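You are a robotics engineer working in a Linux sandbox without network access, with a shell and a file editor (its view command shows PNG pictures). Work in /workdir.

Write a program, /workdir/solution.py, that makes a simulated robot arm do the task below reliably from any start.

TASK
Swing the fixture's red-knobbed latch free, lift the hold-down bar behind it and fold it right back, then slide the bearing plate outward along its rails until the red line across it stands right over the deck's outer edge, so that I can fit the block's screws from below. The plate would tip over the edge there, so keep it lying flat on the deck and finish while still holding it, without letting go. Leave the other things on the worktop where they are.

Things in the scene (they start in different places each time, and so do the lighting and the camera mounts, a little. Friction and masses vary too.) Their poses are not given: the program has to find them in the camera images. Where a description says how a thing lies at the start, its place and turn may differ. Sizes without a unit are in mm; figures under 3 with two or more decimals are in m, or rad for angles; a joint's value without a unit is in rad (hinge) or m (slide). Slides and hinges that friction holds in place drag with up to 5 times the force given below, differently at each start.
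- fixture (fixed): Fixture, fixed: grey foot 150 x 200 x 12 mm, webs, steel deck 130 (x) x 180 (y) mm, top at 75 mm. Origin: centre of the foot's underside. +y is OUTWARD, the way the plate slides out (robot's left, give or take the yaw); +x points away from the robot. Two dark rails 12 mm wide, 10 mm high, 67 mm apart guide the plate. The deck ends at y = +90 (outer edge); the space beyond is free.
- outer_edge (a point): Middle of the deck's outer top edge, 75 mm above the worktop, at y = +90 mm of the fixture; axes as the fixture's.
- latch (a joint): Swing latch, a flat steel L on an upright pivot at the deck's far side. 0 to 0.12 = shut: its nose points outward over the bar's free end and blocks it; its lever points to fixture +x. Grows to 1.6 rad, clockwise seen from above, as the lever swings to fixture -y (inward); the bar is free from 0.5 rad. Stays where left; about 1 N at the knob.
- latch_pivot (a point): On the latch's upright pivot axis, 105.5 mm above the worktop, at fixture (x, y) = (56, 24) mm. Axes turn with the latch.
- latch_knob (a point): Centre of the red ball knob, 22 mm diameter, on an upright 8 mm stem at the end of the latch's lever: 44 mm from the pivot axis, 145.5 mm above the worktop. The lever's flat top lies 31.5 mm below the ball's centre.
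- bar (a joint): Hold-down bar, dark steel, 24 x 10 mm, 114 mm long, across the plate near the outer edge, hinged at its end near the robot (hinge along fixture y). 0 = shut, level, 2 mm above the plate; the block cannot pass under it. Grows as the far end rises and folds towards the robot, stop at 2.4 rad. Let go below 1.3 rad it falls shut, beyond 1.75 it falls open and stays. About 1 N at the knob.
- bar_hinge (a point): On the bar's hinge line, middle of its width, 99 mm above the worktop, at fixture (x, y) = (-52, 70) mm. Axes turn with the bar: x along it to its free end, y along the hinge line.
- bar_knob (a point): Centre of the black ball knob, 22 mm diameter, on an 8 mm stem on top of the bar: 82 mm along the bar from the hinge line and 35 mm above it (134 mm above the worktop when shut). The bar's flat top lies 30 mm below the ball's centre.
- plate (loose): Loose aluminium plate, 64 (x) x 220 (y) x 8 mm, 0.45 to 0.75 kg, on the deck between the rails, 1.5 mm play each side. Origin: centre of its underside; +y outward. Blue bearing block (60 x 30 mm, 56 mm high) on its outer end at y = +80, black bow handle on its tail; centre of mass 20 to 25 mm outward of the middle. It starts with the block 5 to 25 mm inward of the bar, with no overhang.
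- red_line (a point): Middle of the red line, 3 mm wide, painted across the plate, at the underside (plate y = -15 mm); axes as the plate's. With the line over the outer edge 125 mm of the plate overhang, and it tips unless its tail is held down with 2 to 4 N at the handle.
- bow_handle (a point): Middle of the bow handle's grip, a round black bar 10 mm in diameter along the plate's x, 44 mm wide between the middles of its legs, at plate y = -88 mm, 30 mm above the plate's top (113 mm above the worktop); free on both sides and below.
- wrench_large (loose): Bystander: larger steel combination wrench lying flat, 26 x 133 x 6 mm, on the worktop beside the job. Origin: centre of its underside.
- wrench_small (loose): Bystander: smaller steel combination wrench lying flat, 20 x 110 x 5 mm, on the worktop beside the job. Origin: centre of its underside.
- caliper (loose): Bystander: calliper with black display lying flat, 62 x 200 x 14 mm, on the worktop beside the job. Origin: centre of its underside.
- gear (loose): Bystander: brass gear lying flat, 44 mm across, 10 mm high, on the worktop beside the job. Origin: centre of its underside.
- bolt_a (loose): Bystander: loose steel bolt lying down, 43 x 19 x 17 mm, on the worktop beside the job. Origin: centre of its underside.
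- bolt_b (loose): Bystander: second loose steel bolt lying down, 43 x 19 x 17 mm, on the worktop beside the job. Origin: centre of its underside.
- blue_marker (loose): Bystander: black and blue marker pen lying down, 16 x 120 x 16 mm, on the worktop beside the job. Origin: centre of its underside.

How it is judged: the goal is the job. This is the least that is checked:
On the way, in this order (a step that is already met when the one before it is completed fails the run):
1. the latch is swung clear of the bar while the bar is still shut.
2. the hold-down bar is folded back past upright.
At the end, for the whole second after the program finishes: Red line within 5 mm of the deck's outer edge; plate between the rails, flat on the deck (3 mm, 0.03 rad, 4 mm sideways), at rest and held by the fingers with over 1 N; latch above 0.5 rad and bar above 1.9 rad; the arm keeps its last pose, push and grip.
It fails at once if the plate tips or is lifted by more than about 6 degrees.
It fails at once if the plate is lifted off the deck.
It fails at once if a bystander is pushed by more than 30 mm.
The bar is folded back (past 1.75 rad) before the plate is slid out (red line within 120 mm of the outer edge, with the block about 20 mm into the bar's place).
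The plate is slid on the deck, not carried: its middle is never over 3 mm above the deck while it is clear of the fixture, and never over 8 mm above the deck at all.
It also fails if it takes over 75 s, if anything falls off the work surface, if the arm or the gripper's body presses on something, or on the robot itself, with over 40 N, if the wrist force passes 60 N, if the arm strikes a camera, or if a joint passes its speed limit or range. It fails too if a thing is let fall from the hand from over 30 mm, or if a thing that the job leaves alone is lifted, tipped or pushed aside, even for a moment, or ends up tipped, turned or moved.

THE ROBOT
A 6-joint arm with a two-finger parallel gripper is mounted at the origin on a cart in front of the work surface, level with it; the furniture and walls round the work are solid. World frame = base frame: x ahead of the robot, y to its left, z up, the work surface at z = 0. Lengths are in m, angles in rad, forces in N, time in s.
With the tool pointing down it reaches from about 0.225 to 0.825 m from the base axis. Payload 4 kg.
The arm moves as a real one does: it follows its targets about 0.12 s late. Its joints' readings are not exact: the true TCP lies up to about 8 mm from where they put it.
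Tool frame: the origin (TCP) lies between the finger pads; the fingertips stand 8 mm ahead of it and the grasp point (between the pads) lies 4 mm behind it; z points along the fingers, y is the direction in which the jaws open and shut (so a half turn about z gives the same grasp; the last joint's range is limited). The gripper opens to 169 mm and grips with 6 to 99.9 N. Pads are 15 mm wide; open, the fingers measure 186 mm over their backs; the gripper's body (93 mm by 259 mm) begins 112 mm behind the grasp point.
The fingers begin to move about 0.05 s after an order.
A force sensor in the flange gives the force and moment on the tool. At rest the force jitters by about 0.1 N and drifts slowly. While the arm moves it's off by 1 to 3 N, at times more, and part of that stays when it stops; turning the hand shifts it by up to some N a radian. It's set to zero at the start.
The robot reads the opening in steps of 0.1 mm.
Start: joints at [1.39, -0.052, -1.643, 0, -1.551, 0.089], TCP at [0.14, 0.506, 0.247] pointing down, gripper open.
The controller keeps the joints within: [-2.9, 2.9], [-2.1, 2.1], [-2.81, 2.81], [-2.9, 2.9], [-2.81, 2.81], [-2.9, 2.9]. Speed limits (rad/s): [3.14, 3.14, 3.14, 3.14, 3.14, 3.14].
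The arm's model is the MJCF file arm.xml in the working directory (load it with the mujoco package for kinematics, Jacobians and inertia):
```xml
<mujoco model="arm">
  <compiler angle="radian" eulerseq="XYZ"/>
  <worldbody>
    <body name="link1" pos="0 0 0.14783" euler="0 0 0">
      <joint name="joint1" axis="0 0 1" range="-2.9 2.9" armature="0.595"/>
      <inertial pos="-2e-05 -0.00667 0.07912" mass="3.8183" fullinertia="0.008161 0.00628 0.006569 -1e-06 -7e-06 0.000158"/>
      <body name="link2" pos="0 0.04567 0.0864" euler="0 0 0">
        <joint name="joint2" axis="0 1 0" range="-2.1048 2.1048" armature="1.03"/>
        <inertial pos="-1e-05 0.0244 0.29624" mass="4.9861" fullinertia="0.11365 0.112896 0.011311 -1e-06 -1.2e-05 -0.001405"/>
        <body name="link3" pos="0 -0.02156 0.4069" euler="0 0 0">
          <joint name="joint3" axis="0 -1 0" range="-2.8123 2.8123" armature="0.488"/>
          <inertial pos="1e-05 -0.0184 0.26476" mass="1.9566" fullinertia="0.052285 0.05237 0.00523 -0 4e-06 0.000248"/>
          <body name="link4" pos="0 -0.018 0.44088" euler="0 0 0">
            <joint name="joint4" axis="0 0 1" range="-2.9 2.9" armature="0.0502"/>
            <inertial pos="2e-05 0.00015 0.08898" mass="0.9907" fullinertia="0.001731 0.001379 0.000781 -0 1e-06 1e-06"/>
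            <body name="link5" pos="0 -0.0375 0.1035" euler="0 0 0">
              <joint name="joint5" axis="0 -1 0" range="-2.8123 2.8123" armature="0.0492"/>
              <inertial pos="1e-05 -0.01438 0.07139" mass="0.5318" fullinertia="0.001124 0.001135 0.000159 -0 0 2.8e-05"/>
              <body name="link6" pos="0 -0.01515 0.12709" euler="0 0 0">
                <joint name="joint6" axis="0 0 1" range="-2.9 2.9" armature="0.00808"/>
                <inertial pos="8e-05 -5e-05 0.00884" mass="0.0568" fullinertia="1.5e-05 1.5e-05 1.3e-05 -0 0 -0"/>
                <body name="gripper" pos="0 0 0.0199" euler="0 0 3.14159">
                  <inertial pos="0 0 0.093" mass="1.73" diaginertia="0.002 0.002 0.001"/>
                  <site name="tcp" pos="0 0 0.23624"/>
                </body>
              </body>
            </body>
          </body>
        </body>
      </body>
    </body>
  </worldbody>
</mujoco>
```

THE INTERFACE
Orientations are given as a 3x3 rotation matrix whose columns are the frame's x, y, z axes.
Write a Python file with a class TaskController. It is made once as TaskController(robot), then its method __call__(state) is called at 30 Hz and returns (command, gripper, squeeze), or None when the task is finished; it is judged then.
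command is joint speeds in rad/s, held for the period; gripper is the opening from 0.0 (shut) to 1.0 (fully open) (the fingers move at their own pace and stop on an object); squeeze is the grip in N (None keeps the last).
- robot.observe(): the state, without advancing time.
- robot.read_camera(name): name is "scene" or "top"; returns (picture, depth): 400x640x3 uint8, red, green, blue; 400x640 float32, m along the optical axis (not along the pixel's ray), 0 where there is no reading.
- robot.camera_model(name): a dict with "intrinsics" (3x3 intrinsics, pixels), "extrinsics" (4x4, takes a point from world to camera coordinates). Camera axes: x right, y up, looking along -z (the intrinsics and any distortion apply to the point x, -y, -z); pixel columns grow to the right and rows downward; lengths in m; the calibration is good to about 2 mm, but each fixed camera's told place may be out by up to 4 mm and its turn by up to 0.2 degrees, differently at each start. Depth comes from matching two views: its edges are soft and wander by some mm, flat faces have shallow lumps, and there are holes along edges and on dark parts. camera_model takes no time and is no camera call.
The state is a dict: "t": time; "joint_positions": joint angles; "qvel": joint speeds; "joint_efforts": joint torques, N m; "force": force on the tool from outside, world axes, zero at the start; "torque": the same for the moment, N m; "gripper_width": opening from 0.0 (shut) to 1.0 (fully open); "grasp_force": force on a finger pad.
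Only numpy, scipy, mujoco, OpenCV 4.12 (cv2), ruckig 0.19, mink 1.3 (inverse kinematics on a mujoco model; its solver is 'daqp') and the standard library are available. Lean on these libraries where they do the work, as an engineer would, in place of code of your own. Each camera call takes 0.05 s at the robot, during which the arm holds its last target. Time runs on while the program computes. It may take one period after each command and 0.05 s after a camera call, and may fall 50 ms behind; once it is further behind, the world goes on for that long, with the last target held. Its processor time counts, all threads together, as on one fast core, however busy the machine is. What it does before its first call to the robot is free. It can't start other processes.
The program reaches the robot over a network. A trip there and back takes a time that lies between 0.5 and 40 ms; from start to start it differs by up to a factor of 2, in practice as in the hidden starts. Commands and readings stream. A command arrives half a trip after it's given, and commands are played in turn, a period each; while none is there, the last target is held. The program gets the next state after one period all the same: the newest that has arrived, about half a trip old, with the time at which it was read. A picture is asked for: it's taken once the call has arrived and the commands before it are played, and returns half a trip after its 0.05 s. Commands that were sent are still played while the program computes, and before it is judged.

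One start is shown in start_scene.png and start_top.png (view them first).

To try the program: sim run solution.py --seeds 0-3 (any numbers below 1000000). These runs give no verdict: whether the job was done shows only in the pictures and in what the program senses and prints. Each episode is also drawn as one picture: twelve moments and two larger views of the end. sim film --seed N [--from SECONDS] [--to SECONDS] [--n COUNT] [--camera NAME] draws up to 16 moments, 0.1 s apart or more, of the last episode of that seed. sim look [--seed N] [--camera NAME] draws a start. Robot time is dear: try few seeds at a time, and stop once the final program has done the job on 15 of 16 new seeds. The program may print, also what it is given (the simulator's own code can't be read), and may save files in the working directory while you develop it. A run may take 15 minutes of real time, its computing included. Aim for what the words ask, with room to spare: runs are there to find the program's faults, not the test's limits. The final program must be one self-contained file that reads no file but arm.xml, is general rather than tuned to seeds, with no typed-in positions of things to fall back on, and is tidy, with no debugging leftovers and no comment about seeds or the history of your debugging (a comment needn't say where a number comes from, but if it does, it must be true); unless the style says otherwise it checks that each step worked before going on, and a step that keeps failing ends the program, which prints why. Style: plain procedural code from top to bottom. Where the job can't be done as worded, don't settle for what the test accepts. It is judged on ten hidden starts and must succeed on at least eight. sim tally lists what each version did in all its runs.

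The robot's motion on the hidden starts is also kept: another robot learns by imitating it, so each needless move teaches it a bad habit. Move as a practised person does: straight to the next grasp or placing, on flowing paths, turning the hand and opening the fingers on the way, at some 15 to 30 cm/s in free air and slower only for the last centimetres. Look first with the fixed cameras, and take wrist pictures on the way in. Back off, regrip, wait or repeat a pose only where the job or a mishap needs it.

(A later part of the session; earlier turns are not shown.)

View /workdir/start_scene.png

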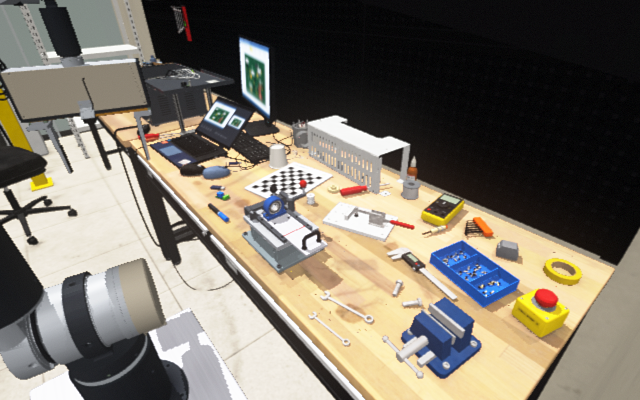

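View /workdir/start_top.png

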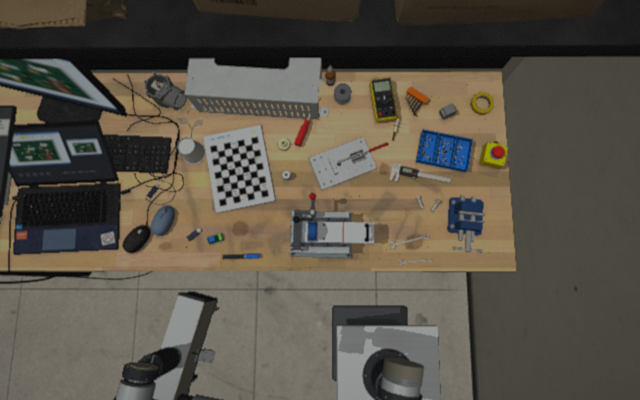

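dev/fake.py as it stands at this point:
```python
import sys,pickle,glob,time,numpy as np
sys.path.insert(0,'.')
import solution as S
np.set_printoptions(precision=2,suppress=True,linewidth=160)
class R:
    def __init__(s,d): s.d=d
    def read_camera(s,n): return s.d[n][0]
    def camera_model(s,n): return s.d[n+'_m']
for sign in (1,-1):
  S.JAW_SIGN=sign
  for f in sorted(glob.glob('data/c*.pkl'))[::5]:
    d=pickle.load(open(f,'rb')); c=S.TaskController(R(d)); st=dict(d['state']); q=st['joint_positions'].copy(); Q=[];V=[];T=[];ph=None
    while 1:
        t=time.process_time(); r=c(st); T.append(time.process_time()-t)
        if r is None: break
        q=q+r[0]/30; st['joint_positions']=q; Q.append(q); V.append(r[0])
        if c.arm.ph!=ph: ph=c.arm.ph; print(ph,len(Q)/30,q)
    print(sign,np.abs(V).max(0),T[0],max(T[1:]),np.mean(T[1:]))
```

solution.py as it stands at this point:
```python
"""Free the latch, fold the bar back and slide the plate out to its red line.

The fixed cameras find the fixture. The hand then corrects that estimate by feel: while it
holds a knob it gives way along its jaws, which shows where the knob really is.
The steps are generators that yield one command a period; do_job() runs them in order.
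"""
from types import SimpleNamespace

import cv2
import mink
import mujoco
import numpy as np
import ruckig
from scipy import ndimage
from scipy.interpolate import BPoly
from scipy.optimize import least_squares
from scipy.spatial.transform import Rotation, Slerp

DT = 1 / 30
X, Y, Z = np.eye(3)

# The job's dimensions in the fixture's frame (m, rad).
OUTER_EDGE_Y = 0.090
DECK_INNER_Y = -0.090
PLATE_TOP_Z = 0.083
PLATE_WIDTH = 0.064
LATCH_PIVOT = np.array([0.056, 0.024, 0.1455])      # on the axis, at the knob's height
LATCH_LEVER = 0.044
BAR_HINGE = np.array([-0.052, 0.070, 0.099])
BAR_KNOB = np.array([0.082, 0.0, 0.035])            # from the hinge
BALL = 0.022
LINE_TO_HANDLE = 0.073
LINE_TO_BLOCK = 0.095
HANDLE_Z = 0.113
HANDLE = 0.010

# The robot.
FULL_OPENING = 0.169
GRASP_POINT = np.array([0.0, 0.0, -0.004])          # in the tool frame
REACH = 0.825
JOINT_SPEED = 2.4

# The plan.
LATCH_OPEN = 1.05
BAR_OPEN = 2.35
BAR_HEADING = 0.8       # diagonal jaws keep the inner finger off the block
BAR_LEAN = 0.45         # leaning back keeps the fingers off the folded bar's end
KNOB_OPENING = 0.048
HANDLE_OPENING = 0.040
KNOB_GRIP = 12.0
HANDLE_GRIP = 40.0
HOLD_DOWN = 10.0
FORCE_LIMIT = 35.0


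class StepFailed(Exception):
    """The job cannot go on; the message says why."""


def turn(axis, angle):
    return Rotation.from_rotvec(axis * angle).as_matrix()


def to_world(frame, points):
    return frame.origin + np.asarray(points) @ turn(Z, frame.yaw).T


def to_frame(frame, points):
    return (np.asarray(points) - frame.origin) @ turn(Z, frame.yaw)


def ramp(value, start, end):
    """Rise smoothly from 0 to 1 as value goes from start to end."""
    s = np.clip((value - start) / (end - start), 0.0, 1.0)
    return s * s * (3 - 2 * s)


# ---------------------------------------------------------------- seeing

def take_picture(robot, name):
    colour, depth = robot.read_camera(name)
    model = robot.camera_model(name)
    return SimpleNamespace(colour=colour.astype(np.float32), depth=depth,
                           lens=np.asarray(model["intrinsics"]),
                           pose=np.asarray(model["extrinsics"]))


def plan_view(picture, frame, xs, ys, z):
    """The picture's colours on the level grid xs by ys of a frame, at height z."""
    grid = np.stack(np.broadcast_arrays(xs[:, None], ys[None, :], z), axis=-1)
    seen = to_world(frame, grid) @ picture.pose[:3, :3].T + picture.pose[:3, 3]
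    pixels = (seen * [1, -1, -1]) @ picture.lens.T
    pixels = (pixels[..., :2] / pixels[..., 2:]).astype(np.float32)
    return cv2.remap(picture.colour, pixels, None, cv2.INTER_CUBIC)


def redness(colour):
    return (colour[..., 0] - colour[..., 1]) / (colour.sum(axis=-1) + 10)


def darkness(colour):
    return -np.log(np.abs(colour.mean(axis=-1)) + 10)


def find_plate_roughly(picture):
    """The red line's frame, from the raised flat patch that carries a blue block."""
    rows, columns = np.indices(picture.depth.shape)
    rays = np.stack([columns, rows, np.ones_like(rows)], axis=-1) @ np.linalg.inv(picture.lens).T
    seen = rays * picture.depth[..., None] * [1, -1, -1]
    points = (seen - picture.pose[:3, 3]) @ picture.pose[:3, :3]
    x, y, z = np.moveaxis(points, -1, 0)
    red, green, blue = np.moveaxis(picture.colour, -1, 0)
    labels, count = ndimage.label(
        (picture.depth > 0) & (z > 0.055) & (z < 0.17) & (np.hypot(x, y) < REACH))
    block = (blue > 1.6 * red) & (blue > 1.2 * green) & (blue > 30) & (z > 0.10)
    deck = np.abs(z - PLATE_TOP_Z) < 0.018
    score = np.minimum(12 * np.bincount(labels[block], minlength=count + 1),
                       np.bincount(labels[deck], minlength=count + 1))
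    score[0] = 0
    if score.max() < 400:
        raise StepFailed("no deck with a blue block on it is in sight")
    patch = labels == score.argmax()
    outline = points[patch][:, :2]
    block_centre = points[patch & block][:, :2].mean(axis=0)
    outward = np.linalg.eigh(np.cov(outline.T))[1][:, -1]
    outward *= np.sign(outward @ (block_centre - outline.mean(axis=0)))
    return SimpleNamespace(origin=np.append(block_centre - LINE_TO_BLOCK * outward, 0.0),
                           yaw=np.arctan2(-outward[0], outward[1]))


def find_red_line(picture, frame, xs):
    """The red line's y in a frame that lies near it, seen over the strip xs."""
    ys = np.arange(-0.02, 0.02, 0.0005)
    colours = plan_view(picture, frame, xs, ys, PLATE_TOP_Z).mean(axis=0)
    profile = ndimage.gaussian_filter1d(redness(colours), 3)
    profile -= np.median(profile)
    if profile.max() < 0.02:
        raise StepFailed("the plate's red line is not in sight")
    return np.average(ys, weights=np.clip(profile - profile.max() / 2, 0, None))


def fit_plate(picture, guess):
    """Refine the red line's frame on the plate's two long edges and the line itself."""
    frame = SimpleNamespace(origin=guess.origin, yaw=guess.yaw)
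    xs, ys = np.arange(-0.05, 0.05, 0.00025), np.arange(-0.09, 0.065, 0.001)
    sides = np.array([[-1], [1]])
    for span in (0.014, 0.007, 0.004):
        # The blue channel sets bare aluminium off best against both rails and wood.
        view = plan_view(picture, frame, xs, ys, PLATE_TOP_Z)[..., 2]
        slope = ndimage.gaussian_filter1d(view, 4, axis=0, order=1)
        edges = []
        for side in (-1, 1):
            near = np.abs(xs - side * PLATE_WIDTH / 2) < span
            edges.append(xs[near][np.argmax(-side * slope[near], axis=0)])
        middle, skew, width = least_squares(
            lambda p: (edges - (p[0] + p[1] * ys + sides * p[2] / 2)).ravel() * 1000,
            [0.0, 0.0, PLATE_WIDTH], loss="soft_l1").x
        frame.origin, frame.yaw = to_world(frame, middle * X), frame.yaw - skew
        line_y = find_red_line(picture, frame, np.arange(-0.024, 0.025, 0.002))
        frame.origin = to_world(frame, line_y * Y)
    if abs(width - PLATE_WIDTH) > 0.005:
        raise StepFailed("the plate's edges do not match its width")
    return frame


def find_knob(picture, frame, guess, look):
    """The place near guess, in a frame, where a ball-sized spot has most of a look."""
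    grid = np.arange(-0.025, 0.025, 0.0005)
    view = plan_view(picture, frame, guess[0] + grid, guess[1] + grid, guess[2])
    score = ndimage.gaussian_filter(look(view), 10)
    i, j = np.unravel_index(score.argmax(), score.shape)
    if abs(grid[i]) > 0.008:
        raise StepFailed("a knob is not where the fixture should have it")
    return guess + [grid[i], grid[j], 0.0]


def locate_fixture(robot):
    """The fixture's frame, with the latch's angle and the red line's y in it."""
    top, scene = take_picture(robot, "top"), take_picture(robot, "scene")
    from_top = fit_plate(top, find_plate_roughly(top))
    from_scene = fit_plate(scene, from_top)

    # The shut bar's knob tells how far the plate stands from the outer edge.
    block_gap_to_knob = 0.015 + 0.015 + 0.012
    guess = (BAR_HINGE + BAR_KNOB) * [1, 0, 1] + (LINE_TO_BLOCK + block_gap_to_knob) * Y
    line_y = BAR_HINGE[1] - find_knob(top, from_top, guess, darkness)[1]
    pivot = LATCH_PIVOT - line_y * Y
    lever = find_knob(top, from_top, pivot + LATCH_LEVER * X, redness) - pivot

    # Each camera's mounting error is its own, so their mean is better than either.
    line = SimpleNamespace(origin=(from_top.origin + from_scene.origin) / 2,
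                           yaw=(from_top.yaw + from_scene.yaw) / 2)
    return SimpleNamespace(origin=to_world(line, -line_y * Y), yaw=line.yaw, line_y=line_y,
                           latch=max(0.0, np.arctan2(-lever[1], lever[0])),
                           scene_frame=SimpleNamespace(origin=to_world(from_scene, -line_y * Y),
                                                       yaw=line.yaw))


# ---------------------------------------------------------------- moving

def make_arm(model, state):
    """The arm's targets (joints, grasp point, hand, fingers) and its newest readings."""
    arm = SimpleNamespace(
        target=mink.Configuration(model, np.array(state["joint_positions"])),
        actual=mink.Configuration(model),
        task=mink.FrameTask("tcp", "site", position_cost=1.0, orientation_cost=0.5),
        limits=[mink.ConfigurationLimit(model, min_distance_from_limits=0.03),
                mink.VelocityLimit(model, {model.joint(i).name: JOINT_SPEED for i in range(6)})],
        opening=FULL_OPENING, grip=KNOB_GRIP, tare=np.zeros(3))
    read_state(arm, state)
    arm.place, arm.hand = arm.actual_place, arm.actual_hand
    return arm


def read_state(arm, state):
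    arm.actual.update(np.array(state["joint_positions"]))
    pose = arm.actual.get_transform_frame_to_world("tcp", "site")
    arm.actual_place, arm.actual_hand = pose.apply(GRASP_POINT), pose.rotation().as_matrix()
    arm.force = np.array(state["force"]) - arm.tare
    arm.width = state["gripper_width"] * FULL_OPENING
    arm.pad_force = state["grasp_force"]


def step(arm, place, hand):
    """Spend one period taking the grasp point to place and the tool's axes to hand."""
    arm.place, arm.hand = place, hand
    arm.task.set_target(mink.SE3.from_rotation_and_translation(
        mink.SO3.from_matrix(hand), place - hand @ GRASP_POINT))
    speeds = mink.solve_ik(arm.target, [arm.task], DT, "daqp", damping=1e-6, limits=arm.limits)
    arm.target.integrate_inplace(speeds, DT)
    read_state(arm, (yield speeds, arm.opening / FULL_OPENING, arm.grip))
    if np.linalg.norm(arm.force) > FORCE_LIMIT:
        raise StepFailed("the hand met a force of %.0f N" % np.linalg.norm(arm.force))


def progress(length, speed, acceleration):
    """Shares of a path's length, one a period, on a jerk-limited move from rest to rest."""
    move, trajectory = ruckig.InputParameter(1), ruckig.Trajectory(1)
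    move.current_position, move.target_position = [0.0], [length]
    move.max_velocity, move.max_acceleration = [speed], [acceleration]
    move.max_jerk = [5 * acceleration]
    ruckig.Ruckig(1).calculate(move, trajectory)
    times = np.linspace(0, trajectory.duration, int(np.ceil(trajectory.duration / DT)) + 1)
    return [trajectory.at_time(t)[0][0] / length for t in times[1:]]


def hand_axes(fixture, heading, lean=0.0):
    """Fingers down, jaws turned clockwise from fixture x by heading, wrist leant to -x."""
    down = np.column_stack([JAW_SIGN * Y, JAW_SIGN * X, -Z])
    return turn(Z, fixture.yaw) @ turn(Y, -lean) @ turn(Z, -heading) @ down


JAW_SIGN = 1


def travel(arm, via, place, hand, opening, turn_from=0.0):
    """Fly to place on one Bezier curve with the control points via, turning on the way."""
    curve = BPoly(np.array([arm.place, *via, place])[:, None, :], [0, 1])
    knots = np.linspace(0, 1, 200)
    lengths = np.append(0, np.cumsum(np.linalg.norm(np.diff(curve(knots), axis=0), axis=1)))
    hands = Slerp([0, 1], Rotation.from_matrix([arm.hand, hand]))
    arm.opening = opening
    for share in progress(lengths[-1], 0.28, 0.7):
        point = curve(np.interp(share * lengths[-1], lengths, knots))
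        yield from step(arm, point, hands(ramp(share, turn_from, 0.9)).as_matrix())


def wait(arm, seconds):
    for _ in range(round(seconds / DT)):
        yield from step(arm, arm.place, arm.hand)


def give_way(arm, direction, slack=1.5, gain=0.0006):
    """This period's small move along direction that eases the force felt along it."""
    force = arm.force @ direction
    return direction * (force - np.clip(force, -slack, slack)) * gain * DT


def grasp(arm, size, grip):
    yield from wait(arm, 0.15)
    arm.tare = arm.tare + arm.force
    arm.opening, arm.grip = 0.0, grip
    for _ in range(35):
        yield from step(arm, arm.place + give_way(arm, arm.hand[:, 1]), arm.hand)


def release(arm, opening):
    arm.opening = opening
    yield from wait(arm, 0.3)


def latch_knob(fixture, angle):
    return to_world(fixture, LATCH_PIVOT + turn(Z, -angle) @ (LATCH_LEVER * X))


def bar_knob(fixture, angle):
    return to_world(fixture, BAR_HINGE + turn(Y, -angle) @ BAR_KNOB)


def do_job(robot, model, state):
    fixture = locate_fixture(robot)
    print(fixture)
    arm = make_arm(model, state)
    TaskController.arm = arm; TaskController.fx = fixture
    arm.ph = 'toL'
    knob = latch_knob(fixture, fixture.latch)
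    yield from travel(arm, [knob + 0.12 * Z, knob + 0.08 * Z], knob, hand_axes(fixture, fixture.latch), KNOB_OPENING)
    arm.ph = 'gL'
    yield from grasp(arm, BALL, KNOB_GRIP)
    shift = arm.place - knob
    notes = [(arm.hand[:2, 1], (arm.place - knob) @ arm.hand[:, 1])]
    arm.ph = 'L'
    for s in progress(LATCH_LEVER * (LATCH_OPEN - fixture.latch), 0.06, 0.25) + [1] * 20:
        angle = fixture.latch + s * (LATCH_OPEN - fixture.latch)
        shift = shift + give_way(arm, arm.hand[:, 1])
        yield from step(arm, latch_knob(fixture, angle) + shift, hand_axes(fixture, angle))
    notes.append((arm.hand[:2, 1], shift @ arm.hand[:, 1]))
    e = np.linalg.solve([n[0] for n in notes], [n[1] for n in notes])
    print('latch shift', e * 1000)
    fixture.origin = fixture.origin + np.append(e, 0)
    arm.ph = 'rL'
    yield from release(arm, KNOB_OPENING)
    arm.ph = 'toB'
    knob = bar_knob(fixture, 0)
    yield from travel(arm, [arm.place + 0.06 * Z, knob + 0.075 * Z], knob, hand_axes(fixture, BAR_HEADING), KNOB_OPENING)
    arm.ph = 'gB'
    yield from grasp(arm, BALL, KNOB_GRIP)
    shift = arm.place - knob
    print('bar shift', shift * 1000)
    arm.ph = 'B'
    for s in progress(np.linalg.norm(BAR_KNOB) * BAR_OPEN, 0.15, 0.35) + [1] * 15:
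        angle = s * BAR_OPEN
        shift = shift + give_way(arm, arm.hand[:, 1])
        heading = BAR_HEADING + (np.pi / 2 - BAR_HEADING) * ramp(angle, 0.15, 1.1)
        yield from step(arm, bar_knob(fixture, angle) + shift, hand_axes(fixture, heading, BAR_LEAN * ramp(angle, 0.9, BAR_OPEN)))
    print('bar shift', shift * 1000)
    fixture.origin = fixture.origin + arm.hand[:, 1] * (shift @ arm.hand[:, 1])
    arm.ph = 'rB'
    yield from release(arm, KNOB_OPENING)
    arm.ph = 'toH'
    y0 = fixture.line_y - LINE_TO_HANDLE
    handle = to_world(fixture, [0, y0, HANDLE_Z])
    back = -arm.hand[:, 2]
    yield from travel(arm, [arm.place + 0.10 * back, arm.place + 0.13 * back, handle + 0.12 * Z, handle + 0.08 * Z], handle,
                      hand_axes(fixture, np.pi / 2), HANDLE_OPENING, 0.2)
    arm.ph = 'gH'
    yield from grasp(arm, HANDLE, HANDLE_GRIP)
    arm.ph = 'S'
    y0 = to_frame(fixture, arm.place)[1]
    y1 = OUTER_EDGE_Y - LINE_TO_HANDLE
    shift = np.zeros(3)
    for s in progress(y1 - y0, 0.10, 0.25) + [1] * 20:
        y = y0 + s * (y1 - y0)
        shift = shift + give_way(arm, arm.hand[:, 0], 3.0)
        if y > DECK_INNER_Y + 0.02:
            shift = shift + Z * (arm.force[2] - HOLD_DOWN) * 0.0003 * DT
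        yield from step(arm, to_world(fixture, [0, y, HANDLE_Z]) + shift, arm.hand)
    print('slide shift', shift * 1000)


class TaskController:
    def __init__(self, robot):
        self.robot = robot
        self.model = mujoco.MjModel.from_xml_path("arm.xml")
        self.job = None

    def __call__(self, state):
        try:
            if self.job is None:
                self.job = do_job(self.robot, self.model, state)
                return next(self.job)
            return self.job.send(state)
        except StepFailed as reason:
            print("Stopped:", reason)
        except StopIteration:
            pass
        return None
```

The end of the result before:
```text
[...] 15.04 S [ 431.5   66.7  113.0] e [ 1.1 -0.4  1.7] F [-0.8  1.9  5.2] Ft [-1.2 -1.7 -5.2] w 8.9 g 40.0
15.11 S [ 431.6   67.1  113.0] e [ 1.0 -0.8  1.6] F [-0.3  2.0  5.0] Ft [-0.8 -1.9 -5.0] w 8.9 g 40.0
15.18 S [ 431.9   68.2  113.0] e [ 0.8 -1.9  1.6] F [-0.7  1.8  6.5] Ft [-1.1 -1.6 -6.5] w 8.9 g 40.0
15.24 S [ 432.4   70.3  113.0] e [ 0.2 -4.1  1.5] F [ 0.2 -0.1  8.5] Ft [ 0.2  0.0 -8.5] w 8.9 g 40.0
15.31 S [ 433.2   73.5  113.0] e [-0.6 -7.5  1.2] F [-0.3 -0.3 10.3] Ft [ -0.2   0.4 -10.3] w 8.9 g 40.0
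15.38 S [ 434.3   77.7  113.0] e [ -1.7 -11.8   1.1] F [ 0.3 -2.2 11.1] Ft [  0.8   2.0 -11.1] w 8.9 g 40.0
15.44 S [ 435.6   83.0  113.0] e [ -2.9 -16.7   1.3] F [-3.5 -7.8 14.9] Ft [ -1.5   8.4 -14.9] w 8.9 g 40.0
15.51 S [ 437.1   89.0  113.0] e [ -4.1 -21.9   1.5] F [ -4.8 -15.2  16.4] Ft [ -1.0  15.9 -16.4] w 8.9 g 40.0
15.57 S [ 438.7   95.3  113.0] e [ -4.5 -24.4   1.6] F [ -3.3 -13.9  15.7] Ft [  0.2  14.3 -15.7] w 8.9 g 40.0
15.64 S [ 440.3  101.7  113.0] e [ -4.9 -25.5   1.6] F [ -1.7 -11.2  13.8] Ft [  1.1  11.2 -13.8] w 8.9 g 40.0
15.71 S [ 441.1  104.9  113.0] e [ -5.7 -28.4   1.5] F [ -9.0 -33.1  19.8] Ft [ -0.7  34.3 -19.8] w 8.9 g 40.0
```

```bash
cd /workdir; python - <<'E'
import pickle,numpy as np,cv2
np.set_printoptions(precision=2,suppress=True,linewidth=200)
D=pickle.load(open('logs/0.1762.pkl','rb'));L=D['log']
for l in L[:8]+[l for l in L if min(abs(l['t']-t) for t in(3.1,7.78,11.4,11.7,13.95))<.017]:
    print(round(l['t'],3),l['ph'],(l['joint_positions']-l['qt'])*1e3,l['qvel'],l['joint_positions'].round(4).tolist())
for i in range(len(L)-8,len(L)): print(L[i]['t'],L[i]['F'])
n,(im,dep),m=D['pics'][-1]
cv2.imwrite('pics/e.png',cv2.resize(im[100:300,200:400,::-1],None,fx=5,fy=5,interpolation=cv2.INTER_CUBIC))
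E
```

View /workdir/pics/e.png

```text
0.0 toL [0.04 0.02 0.02 0.   0.   0.04] [ 0. -0. -0. -0. -0.  0.] [1.3897, -0.0525, -1.6453, 0.0035, -1.5492, 0.0887]
0.208 toL [ 0.42  0.14  0.12 -0.01  0.02  0.35] [ 0.  0.  0.  0. -0.  0.] [1.3898, -0.0525, -1.6453, 0.0035, -1.5492, 0.0888]
0.242 toL [1.13 0.5  0.44 0.   0.06 1.04] [ 0.  0.  0. -0.  0.  0.] [1.3898, -0.0525, -1.6453, 0.0035, -1.5492, 0.0888]
0.275 toL [2.51 1.16 1.06 0.   0.14 2.41] [-0.  0. -0. -0.  0. -0.] [1.3898, -0.0526, -1.6453, 0.0035, -1.5492, 0.0888]
0.308 toL [4.78 2.21 2.07 0.01 0.26 4.68] [ 0.   -0.01  0.    0.    0.    0.  ] [1.3898, -0.0526, -1.6453, 0.0035, -1.5492, 0.0888]
0.342 toL [8.16 3.68 3.55 0.   0.45 8.05] [ 0.   -0.01  0.    0.    0.   -0.01] [1.3898, -0.0528, -1.6453, 0.0035, -1.5492, 0.0887]
0.375 toL [12.79  5.53  5.56  0.02  0.73 12.2 ] [-0.   -0.02 -0.    0.   -0.   -0.03] [1.3897, -0.0533, -1.6454, 0.0035, -1.5492, 0.0882]
0.408 toL [18.74  7.7   8.11 -0.06  1.07 16.95] [-0.   -0.03 -0.   -0.01  0.   -0.05] [1.3896, -0.054, -1.6454, 0.0035, -1.5492, 0.0868]
3.108 gL [-0.94 -0.74  2.58 -4.27 -2.04 -0.38] [ 0.    0.   -0.   -0.    0.01 -0.  ] [0.4108, 0.1594, -1.6138, -0.0043, -1.3671, -0.9157]
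7.775 gB [ 0.06 -0.27  2.7  -3.25 -1.83 -0.39] [-0. -0. -0. -0.  0. -0.] [0.5439, 0.0909, -1.7109, -0.0033, -1.3387, 0.0165]
11.408 rB [ 0.05  0.67  2.67 -4.14 -1.85  0.89] [ 0. -0. -0.  0. -0. -0.] [1.1631, -0.3723, -2.2429, -0.4771, -1.2306, 1.56]
11.708 toH [ 0.1   0.04  2.12 -4.12 -1.79  0.31] [ 0. -0. -0.  0.  0.  0.] [1.1632, -0.3729, -2.2435, -0.4771, -1.2306, 1.5595]
13.942 gH [ 0.69 -0.68  2.92 -3.73 -1.68 -0.47] [-0.    0.01 -0.01  0.    0.   -0.  ] [0.2607, -0.2297, -2.0537, -0.0037, -1.3157, 0.5033]
15.475 [ -4.97 -11.99  16.85]
15.5083 [ -4.8  -15.22  16.43]
15.5417 [ -3.25 -14.63  15.19]
15.575 [ -3.29 -13.9   15.65]
15.6083 [ -2.97 -13.34  15.2 ]
15.6417 [ -1.67 -11.16  13.81]
15.675 [ -7.59 -27.16  18.58]
15.7083 [ -8.98 -33.11  19.8 ]
```

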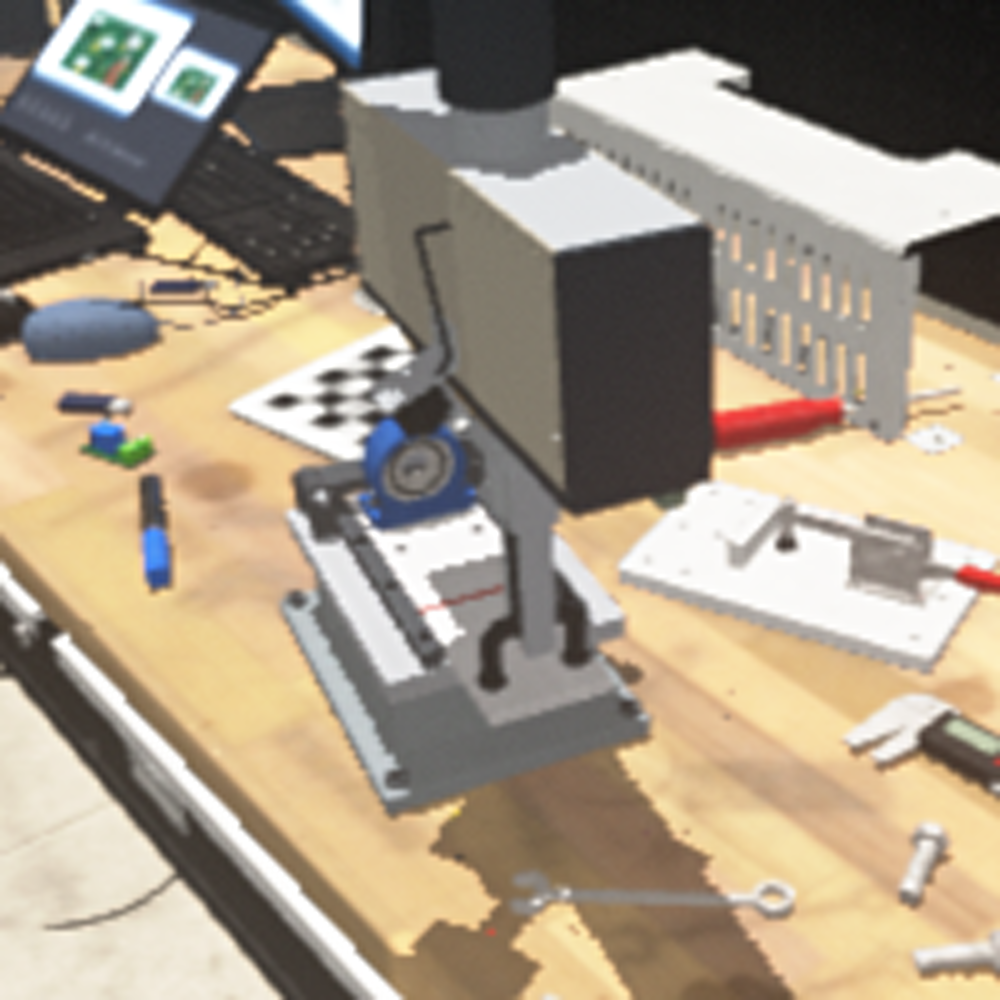

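```bash
cd /workdir; python - <<'E'
s=open('solution.py').read()
head,rest=s.split('# ---------------------------------------------------------------- moving')
head=head.replace('''JOINT_SPEED = 2.4
''','''START_JOINTS = np.array([1.39, -0.052, -1.643, 0.0, -1.551, 0.089])
JOINT_SPEED = 2.4
''')
a=head.index('# The plan.'); b=head.index('class StepFailed')
head=head[:a]+'''# The plan (m, rad, s, N).
LATCH_OPEN = 1.05
BAR_OPEN = 2.35
BAR_HEADING = 0.97      # slanted jaws keep the inner finger off the block
BAR_LEAN = 0.38         # leaning back keeps the fingers off the folded bar's end
KNOB_OPENING = 0.048
HANDLE_OPENING = 0.040
FREE_SPEED = 0.28
TURN_SPEED = 1.5
ACCELERATION = 0.7
LIGHT_GRIP = 8.0
KNOB_GRIP = 30.0
HANDLE_GRIP = 40.0
HOLD_DOWN = 9.0
FORCE_LIMIT = 35.0
TRIES = 3


'''+head[b:]
head=head.replace('''    block_gap_to_knob = 0.015 + 0.015 + 0.012
    guess = (BAR_HINGE + BAR_KNOB) * [1, 0, 1] + (LINE_TO_BLOCK + block_gap_to_knob) * Y
''','''    guess = (BAR_HINGE + BAR_KNOB) * [1, 0, 1] + (LINE_TO_BLOCK + BLOCK_TO_BAR) * Y
''').replace('''HANDLE_Z =''','''BLOCK_TO_BAR = 0.042                                # between middles, give or take 0.010
HANDLE_Z =''')
body='''# ---------------------------------------------------------------- moving

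def make_arm(model, state):
    """The arm's targets (joints, grasp point, hand, fingers) and its newest readings."""
    # At the start the joints read a few mrad off the pose that the controller is holding.
    joints = np.array(state["joint_positions"])
    joints = np.where(np.abs(joints - START_JOINTS) < 0.01, START_JOINTS, joints)
    arm = SimpleNamespace(
        target=mink.Configuration(model, joints), actual=mink.Configuration(model),
        task=mink.FrameTask("tcp", "site", position_cost=1.0, orientation_cost=0.5),
        limits=[mink.ConfigurationLimit(model, min_distance_from_limits=0.03),
                mink.VelocityLimit(model, {model.joint(i).name: JOINT_SPEED for i in range(6)})],
        opening=FULL_OPENING, grip=LIGHT_GRIP, tare=np.zeros(3))
    arm.place, arm.hand = grasp_pose(arm.target)
    read_state(arm, state)
    return arm


def grasp_pose(configuration):
    pose = configuration.get_transform_frame_to_world("tcp", "site")
    return pose.apply(GRASP_POINT), pose.rotation().as_matrix()


def read_state(arm, state):
    arm.actual.update(np.array(state["joint_positions"]))
    arm.actual_place, arm.actual_hand = grasp_pose(arm.actual)
    arm.force = np.array(state["force"]) - arm.tare
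    arm.width = state["gripper_width"] * FULL_OPENING
    arm.pad_force = state["grasp_force"]


def send(arm, speeds):
    """Spend one period at these joint speeds and read the state that follows."""
    arm.target.integrate_inplace(speeds, DT)
    read_state(arm, (yield speeds, arm.opening / FULL_OPENING, arm.grip))


def step(arm, place, hand):
    """Spend one period taking the grasp point to place and the tool's axes to hand."""
    arm.place, arm.hand = place, hand
    arm.task.set_target(mink.SE3.from_rotation_and_translation(
        mink.SO3.from_matrix(hand), place - hand @ GRASP_POINT))
    yield from send(arm, mink.solve_ik(arm.target, [arm.task], DT, "daqp",
                                       damping=1e-6, limits=arm.limits))
    force = np.linalg.norm(arm.force)
    if force > FORCE_LIMIT:
        # The target runs ahead of the arm: take it back so that the arm stops pressing.
        back = np.clip((arm.actual.q - arm.target.q) / (2 * DT), -JOINT_SPEED, JOINT_SPEED)
        for _ in range(2):
            yield from send(arm, back)
        raise StepFailed(f"the hand met a force of {force:.0f} N")


def wait_until(arm, done, seconds):
    for _ in range(round(seconds / DT)):
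        if done():
            return
        yield from step(arm, arm.place, arm.hand)


def catch_up(arm):
    """Let the arm, which follows late, come to its target."""
    yield from wait_until(arm, lambda: np.linalg.norm(arm.actual_place - arm.place) < 0.003, 0.25)


def schedule(pose_at, start, end, speed):
    """Values from start to end, one a period, that take the hand along pose_at(value).

    The move is jerk-limited from rest to rest, and slows where the path bends or the hand turns.
    """
    values = np.linspace(start, end, 81)
    places, hands = map(np.array, zip(*map(pose_at, values)))
    moves = np.diff(places, axis=0)
    lengths = np.linalg.norm(moves, axis=1) + 1e-9
    bends = np.linalg.norm(np.cross(moves, np.gradient(moves, axis=0)), axis=1) / lengths
    turns = Rotation.from_matrix(hands[1:] @ hands[:-1].transpose(0, 2, 1)).magnitude()
    spans = np.max([lengths / speed, np.sqrt(bends / ACCELERATION), turns / TURN_SPEED], axis=0)
    clock = np.append(0, np.cumsum(ndimage.gaussian_filter1d(spans, 3)))

    move, trajectory = ruckig.InputParameter(1), ruckig.Trajectory(1)
    move.current_position, move.target_position = [0.0], [clock[-1]]
    move.max_velocity, move.max_acceleration, move.max_jerk = [1.0], [2.5], [14.0]
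    ruckig.Ruckig(1).calculate(move, trajectory)
    times = np.linspace(0, trajectory.duration, int(np.ceil(trajectory.duration / DT)) + 1)
    return np.interp([trajectory.at_time(t)[0][0] for t in times[1:]], clock, values)


def travel(arm, via, place, hand, opening, turn_from=0.0):
    """Fly to place on one Bezier curve with the control points via, turning on the way."""
    curve = BPoly(np.array([arm.place, *via, place])[:, None, :], [0, 1])
    hands = Slerp([0, 1], Rotation.from_matrix([arm.hand, hand]))

    def pose_at(share):
        return curve(share), hands(ramp(share, turn_from, 0.9)).as_matrix()

    for share in schedule(pose_at, 0.0, 1.0, FREE_SPEED):
        if share > turn_from:
            arm.opening = opening
        yield from step(arm, *pose_at(share))
    yield from catch_up(arm)


def give_way(arm, direction):
    """This period's small move along direction that eases a force felt along it."""
    force = arm.force @ direction
    return direction * (force - np.clip(force, -3.0, 3.0)) * 0.0008 * DT


def holds(arm, size):
    return arm.pad_force > LIGHT_GRIP / 2 and -0.003 < arm.width - size < 0.0005


def close_on(arm, size, grip):
    """Close lightly, letting the thing draw the hand to its middle; then grip it."""
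    arm.grip = LIGHT_GRIP
    touched, held = False, 0
    for _ in range(round(1.5 / DT)):
        arm.opening = max(0.0, arm.opening - 0.14 * DT)
        touched = touched or arm.pad_force > 0.5
        if touched:
            yield from step(arm, arm.place + 0.3 * (arm.actual_place - arm.place), arm.hand)
        else:
            # The sensor's zero shifts as the hand turns, so take it anew before each touch.
            arm.tare = arm.tare + 0.5 * arm.force
            yield from step(arm, arm.place, arm.hand)
        held = held + 1 if holds(arm, size) else 0
        if held == 2:
            arm.opening, arm.grip = 0.0, grip
        if held == 5:
            return True
        if arm.width < size / 2:
            break
    return False


def let_go(arm, opening):
    arm.opening = opening
    yield from wait_until(arm, lambda: arm.width > 0.6 * opening, 0.5)


def take_hold(arm, name, size, grip):
    """Grip the thing between the open fingers; after a miss, try a pad's half-width aside."""
    place, opening = arm.place, arm.opening
    if (yield from close_on(arm, size, grip)):
        return
    for aside in (0.007, -0.007):
        print(f"Missed the {name}; trying again beside it.")
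        yield from let_go(arm, opening)
        yield from travel(arm, [], place + aside * arm.hand[:, 0], arm.hand, opening)
        if (yield from close_on(arm, size, grip)):
            return
    raise StepFailed(f"the fingers keep missing the {name}")


def carry_knob(arm, pose_at, start, end, speed):
    """Take a held knob along its arc, giving way along the jaws.

    Returns whether it stayed in the fingers, and the measured poses while it did.
    """
    shift = arm.place - pose_at(start)[0]
    trace = [(arm.actual_place, arm.actual_hand)]
    for angle in schedule(pose_at, start, end, speed):
        place, hand = pose_at(angle)
        shift = shift + give_way(arm, arm.actual_hand[:, 1])
        yield from step(arm, place + shift, hand)
        if not holds(arm, BALL):
            break
        trace.append((arm.actual_place, arm.actual_hand))
    yield from catch_up(arm)
    return holds(arm, BALL), trace


# ---------------------------------------------------------------- the job

def hand_axes(fixture, heading, lean=0.0):
    """Fingers down, jaws turned clockwise from fixture x by heading, wrist leant to -x."""
    down = np.column_stack([Y, X, -Z])
    return turn(Z, fixture.yaw) @ turn(Y, -lean) @ turn(Z, -heading) @ down


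def swing_latch(arm, fixture):
    """Turn the latch with the jaws in line with its lever, and feel where its pivot is."""
    def pose_at(angle):
        knob = LATCH_PIVOT + turn(Z, -angle) @ (LATCH_LEVER * X)
        return to_world(fixture, knob), hand_axes(fixture, angle)

    angle, trace = fixture.latch, []
    knob, hand = pose_at(angle)
    yield from travel(arm, [knob + 0.12 * Z, knob + 0.08 * Z], knob, hand, KNOB_OPENING)
    for _ in range(TRIES):
        yield from take_hold(arm, "latch's knob", BALL, KNOB_GRIP)
        held, poses = yield from carry_knob(arm, pose_at, angle, LATCH_OPEN, 0.07)
        trace += poses
        yield from let_go(arm, KNOB_OPENING)
        if held:
            break
        print("The latch's knob slipped; taking it again.")
        lever = to_frame(fixture, trace[-1][0]) - LATCH_PIVOT
        angle = np.clip(np.arctan2(-lever[1], lever[0]) - 0.15, 0.0, LATCH_OPEN - 0.2)
        yield from travel(arm, [], *pose_at(angle), KNOB_OPENING)
    else:
        raise StepFailed("the latch's knob keeps slipping out of the fingers")

    # Along the jaws the grasp point stayed one lever's length from the true pivot.
    places, hands = map(np.array, zip(*trace))
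    jaws = hands[:, :, 1]
    misses = np.sum(jaws * (places - to_world(fixture, LATCH_PIVOT)), axis=1) - LATCH_LEVER
    error = np.linalg.lstsq(jaws[:, :2], misses, rcond=0.05)[0]
    print('latch err', error * 1e3, np.std(misses - jaws[:, :2] @ error) * 1e3) #DEV
    fixture.origin = fixture.origin + np.append(error, 0.0)


def fold_bar(arm, fixture):
    """Lift the bar over to just short of its stop, and feel where it lies along fixture y."""
    def pose_at(angle):
        # The jaws come in line with the hinge early: a ball that is twisted between the pads
        # higher up the arc rolls out of them.
        heading = BAR_HEADING + (np.pi / 2 - BAR_HEADING) * ramp(angle, 0.03, 0.42)
        knob = BAR_HINGE + turn(Y, -angle) @ BAR_KNOB
        return (to_world(fixture, knob),
                hand_axes(fixture, heading, BAR_LEAN * ramp(angle, 1.0, BAR_OPEN)))

    knob, hand = pose_at(0.0)
    for _ in range(TRIES):
        via = [arm.place - 0.06 * arm.hand[:, 2], knob + 0.075 * Z]
        yield from travel(arm, via, knob, hand, KNOB_OPENING)
        yield from take_hold(arm, "bar's knob", BALL, KNOB_GRIP)
        print('bar shift', (to_frame(fixture, arm.place) - to_frame(fixture, knob)) * 1e3) #DEV
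        held, trace = yield from carry_knob(arm, pose_at, 0.0, BAR_OPEN, 0.16)
        yield from let_go(arm, KNOB_OPENING)
        x, y, z = (to_frame(fixture, [place for place, _ in trace]) - BAR_HINGE).T
        angles = np.arctan2(z, x) - np.arctan2(BAR_KNOB[2], BAR_KNOB[0])
        if held or angles[-1] > 1.95:
            break
        if angles[-1] > 1.3:
            raise StepFailed("the bar slipped near upright, where it may have gone either way")
        print("The bar slipped and fell shut; taking it again.")
    else:
        raise StepFailed("the bar's knob keeps slipping out of the fingers")

    print('bar y', np.round(y[::4] * 1e3, 1), 'end', angles[-1]) #DEV
    fixture.origin = to_world(fixture, np.mean(y[(angles > 0.5) & (angles < 1.2)]) * Y)


def slide_plate(arm, fixture, goal_y):
    """Push the held handle to goal_y, following the rails and pressing once over the deck."""
    start = to_frame(fixture, arm.place)
    outward = turn(Z, fixture.yaw) @ Y
    hand, shift = arm.hand, np.zeros(3)

    def pose_at(y):
        return to_world(fixture, [start[0], y, start[2]]), hand

    def push_to(y):
        # While the handle overhangs the deck's inner end, pressing would tip the plate back.
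        over_deck = ramp(to_frame(fixture, arm.actual_place)[1], DECK_INNER_Y, DECK_INNER_Y + 0.03)
        press = 1.0 + (HOLD_DOWN - 1.0) * over_deck
        shift[:] += give_way(arm, hand[:, 0]) + Z * (arm.force[2] - press) * 0.0004 * DT
        yield from step(arm, pose_at(y)[0] + shift, hand)
        if not holds(arm, HANDLE):
            raise StepFailed("the handle slipped in the fingers")

    for y in schedule(pose_at, start[1], goal_y, 0.10):
        yield from push_to(y)
    steady = 0
    for _ in range(round(2.0 / DT)):
        yield from push_to(goal_y)
        there = abs((arm.actual_place - arm.place) @ outward) < 0.001
        steady = steady + 1 if there and abs(arm.force[2] - HOLD_DOWN) < 3.0 else 0
        if steady == 4:
            return
    raise StepFailed("the plate did not come to rest pressed on the deck")


def bring_plate_out(robot, arm, fixture):
    """Take the handle and slide the plate until the camera sees the line over the edge."""
    handle = to_world(fixture, [0.0, fixture.line_y - LINE_TO_HANDLE, HANDLE_Z])
    back = -arm.hand[:, 2]
    via = [arm.place + 0.10 * back, arm.place + 0.12 * back, handle + 0.12 * Z, handle + 0.08 * Z]
    yield from travel(arm, via, handle, hand_axes(fixture, np.pi / 2), HANDLE_OPENING, 0.2)
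    yield from take_hold(arm, "plate's handle", HANDLE, HANDLE_GRIP)
    print('handle shift', (to_frame(fixture, arm.place) - to_frame(fixture, handle)) * 1e3) #DEV

    edge = SimpleNamespace(origin=to_world(fixture.scene_frame, OUTER_EDGE_Y * Y), yaw=fixture.yaw)
    goal_y = OUTER_EDGE_Y - LINE_TO_HANDLE
    for _ in range(TRIES):
        yield from slide_plate(arm, fixture, goal_y)
        # The fingers hide the far half of the line from the scene camera.
        miss = find_red_line(take_picture(robot, "scene"), edge, np.arange(-0.026, -0.007, 0.001))
        print('end', to_frame(fixture, arm.actual_place) * 1e3, arm.force) #DEV
        if abs(miss) < 0.0035:
            print(f"Done: the red line is seen {miss * 1000:+.1f} mm from the outer edge.")
            return
        goal_y -= miss
    raise StepFailed("the red line will not come over the outer edge")


def do_job(robot, model, state):
    fixture = locate_fixture(robot)
    print(fixture.origin, fixture.yaw, fixture.line_y, fixture.latch) #DEV
    arm = make_arm(model, state)
    yield from swing_latch(arm, fixture)
    yield from fold_bar(arm, fixture)
    yield from bring_plate_out(robot, arm, fixture)


'''+rest[rest.index('class TaskController'):]
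open('solution.py','w').write(head+body)
E
cat > dev/fake.py <<'E'
import sys,pickle,glob,time,numpy as np
sys.path.insert(0,'.')
exec(open('solution.py').read()+open('dev/wrap.txt').read().replace("_pk.dump(","(lambda *a:0)(").replace("open('/workdir/logs/%s.pkl' % k, 'wb')","0"))
np.set_printoptions(precision=2,suppress=True,linewidth=160)
class R:
    def __init__(s,d): s.d=d
    def read_camera(s,n): return s.d[n][0]
    def camera_model(s,n): return s.d[n+'_m']
for f in sorted(glob.glob('data/c*.pkl'))[::5]:
    d=pickle.load(open(f,'rb')); c=TaskController(R(d)); st=dict(d['state']); q=START_JOINTS.copy(); V=[];T=[];ph=None
    while 1:
        t=time.process_time(); r=c(st); T.append(time.process_time()-t)
        if r is None: break
        q=q+r[0]/30; st['joint_positions']=q; V.append(r[0]); p=c.log[-1]['ph']
        sz=.009 if 'plate' in p else .021
        st['gripper_width']=max(r[1],sz/.169); st['grasp_force']=r[2]*(r[1]*.169<sz)
        st['force']=np.array([0,0,9.*('slide' in p)])
        if p!=ph: ph=p; print(ph,round(len(V)/30,2),q)
    P=np.array([l['place'] for l in c.log]); v=np.diff(P,axis=0)*30
    print(np.abs(V).max(0),T[0],max(T[1:]),np.mean(T[1:]))
print(np.linalg.norm(v,axis=1)[::2]); print(np.linalg.norm(np.diff(v,axis=0)*30,axis=1)[::2])
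E
python dev/fake.py
```

```text
[0.43 0.17 0.  ] 0.04589980156596987 -0.06600000000000003 0.03407771158700715
swing_latch/travel/step 0.03 [ 1.39 -0.05 -1.64 -0.   -1.55  0.09]
swing_latch/take_hold/close_on/step 2.7 [ 0.43  0.08 -1.7  -0.   -1.36 -1.15]
swing_latch/carry_knob/step 3.03 [ 0.43  0.08 -1.7   0.   -1.36 -1.15]
swing_latch/let_go/wait_until/step 4.3 [ 0.39  0.01 -1.78  0.   -1.36 -0.18]
latch err [ 0.02 -0.01] 0.01827416411949281
fold_bar/travel/step 4.33 [ 0.39  0.01 -1.78 -0.   -1.36 -0.18]
fold_bar/take_hold/close_on/step 5.77 [ 0.57 -0.03 -1.84  0.   -1.33 -0.08]
bar shift [-0.  0.  0.]
fold_bar/carry_knob/step 6.1 [ 0.57 -0.03 -1.84  0.   -1.33 -0.08]
fold_bar/let_go/wait_until/step 8.2 [ 1.13 -0.73 -2.43 -0.35 -1.27  1.16]
bar y [ 0.  -0.  -0.  -0.  -0.  -0.1 -0.  -0.  -0.  -0.   0.   0.1  0.1  0.  -0.  -0. ] end 2.349999998532505
bring_plate_out/travel/step 8.23 [ 1.13 -0.73 -2.43 -0.35 -1.27  1.16]
bring_plate_out/take_hold/close_on/step 10.4 [ 0.17 -0.22 -2.05 -0.   -1.31  0.13]
handle shift [-0.  0.  0.]
bring_plate_out/slide_plate/push_to/step 10.77 [ 0.17 -0.22 -2.05  0.   -1.31  0.13]
end [  0.    17.   115.95] [0. 0. 9.]
end [ -0.     1.13 115.95] [0. 0. 9.]
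end [ -0.   -14.74 115.95] [0. 0. 9.]
Stopped: the red line will not come over the outer edge
log 0.1747
[1.46 0.95 0.91 0.73 0.46 1.84] 0.09365347199999996 0.00495591399999995 0.00020602327539503257
[0.46 0.23 0.  ] 0.21861170538307015 -0.060500000000000026 0.06965457372856756
swing_latch/travel/step 0.03 [ 1.39 -0.05 -1.64 -0.   -1.55  0.09]
swing_latch/take_hold/close_on/step 2.6 [ 0.53  0.2  -1.57 -0.   -1.37 -1.19]
swing_latch/carry_knob/step 2.93 [ 0.53  0.2  -1.57  0.   -1.37 -1.19]
swing_latch/let_go/wait_until/step 4.17 [ 0.49  0.13 -1.65  0.   -1.36 -0.25]
latch err [ 0.02 -0.01] 0.018402447139787382
fold_bar/travel/step 4.2 [ 0.49  0.13 -1.65 -0.   -1.36 -0.25]
fold_bar/take_hold/close_on/step 5.63 [ 0.66  0.08 -1.73  0.   -1.34 -0.16]
bar shift [-0. -0.  0.]
fold_bar/carry_knob/step 5.97 [ 0.66  0.08 -1.73  0.   -1.34 -0.16]
fold_bar/let_go/wait_until/step 8.07 [ 1.09 -0.65 -2.39 -0.31 -1.17  0.96]
bar y [-0.  -0.  -0.  -0.  -0.  -0.1 -0.  -0.  -0.  -0.  -0.   0.   0.1  0.  -0.  -0. ] end 2.3499999987625872
bring_plate_out/travel/step 8.1 [ 1.09 -0.65 -2.39 -0.31 -1.17  0.96]
bring_plate_out/take_hold/close_on/step 10.23 [ 0.3  -0.07 -1.92 -0.   -1.3   0.08]
handle shift [0. 0. 0.]
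bring_plate_out/slide_plate/push_to/step 10.6 [ 0.3  -0.07 -1.92  0.   -1.3   0.08]
end [ -0.    17.   115.75] [0. 0. 9.]
end [  0.    -0.94 115.75] [0. 0. 9.]
end [ -0.   -18.88 115.75] [0. 0. 9.]
Stopped: the red line will not come over the outer edge
log 0.1730
[1.25 0.99 0.99 0.65 0.53 1.83] 0.066730132 0.003868183000000025 0.00019271530821917933
[0.01 0.03 0.07 0.12 0.16 0.21 0.25 0.27 0.28 0.28 0.28 0.28 0.28 0.28 0.28 0.28 0.28 0.28 0.28 0.28 0.28 0.28 0.28 0.28 0.28 0.28 0.28 0.27 0.23 0.2  0.19
 0.19 0.19 0.16 0.11 0.07 0.03 0.01 0.   0.   0.   0.   0.   0.   0.   0.01 0.02 0.03 0.04 0.05 0.06 0.07 0.07 0.07 0.06 0.05 0.04 0.03 0.02 0.01 0.   0.
 0.   0.01 0.03 0.06 0.09 0.11 0.13 0.16 0.17 0.18 0.19 0.19 0.18 0.18 0.17 0.15 0.13 0.1  0.07 0.04 0.01 0.   0.   0.   0.   0.   0.   0.   0.01 0.03 0.04
 0.06 0.06 0.07 0.07 0.07 0.09 0.12 0.15 0.16 0.16 0.16 0.16 0.16 0.16 0.16 0.16 0.16 0.16 0.16 0.15 0.14 0.12 0.09 0.06 0.04 0.02 0.   0.   0.01 0.03 0.07
 0.12 0.16 0.19 0.19 0.17 0.16 0.17 0.2  0.25 0.27 0.28 0.28 0.28 0.28 0.28 0.28 0.28 0.28 0.26 0.23 0.21 0.2  0.19 0.17 0.13 0.09 0.05 0.01 0.   0.   0.
 0.   0.   0.   0.   0.01 0.02 0.03 0.05 0.06 0.08 0.09 0.1  0.1  0.1  0.1  0.1  0.1  0.1  0.1  0.1  0.1  0.1  0.1  0.1  0.1  0.1  0.1  0.09 0.08 0.06 0.05
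 0.03 0.02 0.   0.   0.   0.   0.   0.01 0.02 0.04 0.04 0.05 0.04 0.04 0.02 0.01 0.   0.   0.   0.   0.   0.01 0.03 0.04 0.05 0.05 0.04 0.03 0.01 0.   0.
 0.   0.  ]
[0.27 0.55 0.72 0.7  0.68 0.69 0.47 0.2  0.04 0.06 0.02 0.05 0.04 0.03 0.03 0.03 0.04 0.04 0.05 0.06 0.07 0.09 0.11 0.15 0.2  0.29 0.44 0.78 0.9  0.75 0.65
 0.5  0.45 0.65 0.68 0.64 0.4  0.13 0.   0.   0.   0.   0.   0.03 0.09 0.15 0.17 0.17 0.17 0.15 0.12 0.1  0.1  0.1  0.13 0.17 0.17 0.17 0.16 0.12 0.06 0.01
 0.09 0.26 0.42 0.43 0.42 0.48 0.59 0.67 0.7  0.68 0.68 0.68 0.68 0.67 0.59 0.51 0.45 0.48 0.54 0.43 0.22 0.02 0.   0.   0.   0.   0.01 0.11 0.22 0.26 0.17
 0.11 0.09 0.06 0.09 0.18 0.44 0.63 0.32 0.28 0.28 0.28 0.28 0.28 0.28 0.28 0.28 0.28 0.28 0.28 0.31 0.38 0.42 0.4  0.4  0.37 0.22 0.07 0.02 0.29 0.56 0.71
 0.65 0.55 0.38 0.62 0.76 0.74 0.83 0.97 0.81 0.46 0.32 0.26 0.24 0.23 0.26 0.31 0.4  0.56 0.79 0.8  0.73 0.61 0.49 0.55 0.63 0.69 0.54 0.27 0.02 0.   0.
 0.   0.   0.   0.12 0.14 0.23 0.25 0.25 0.25 0.2  0.11 0.02 0.   0.   0.   0.01 0.02 0.01 0.   0.   0.   0.   0.   0.   0.   0.   0.07 0.16 0.24 0.25 0.25
 0.25 0.18 0.09 0.01 0.   0.01 0.09 0.17 0.23 0.15 0.06 0.02 0.11 0.19 0.21 0.13 0.04 0.   0.   0.04 0.13 0.21 0.19 0.11 0.02 0.06 0.15 0.23 0.17 0.09 0.01
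 0.   0.  ]
```

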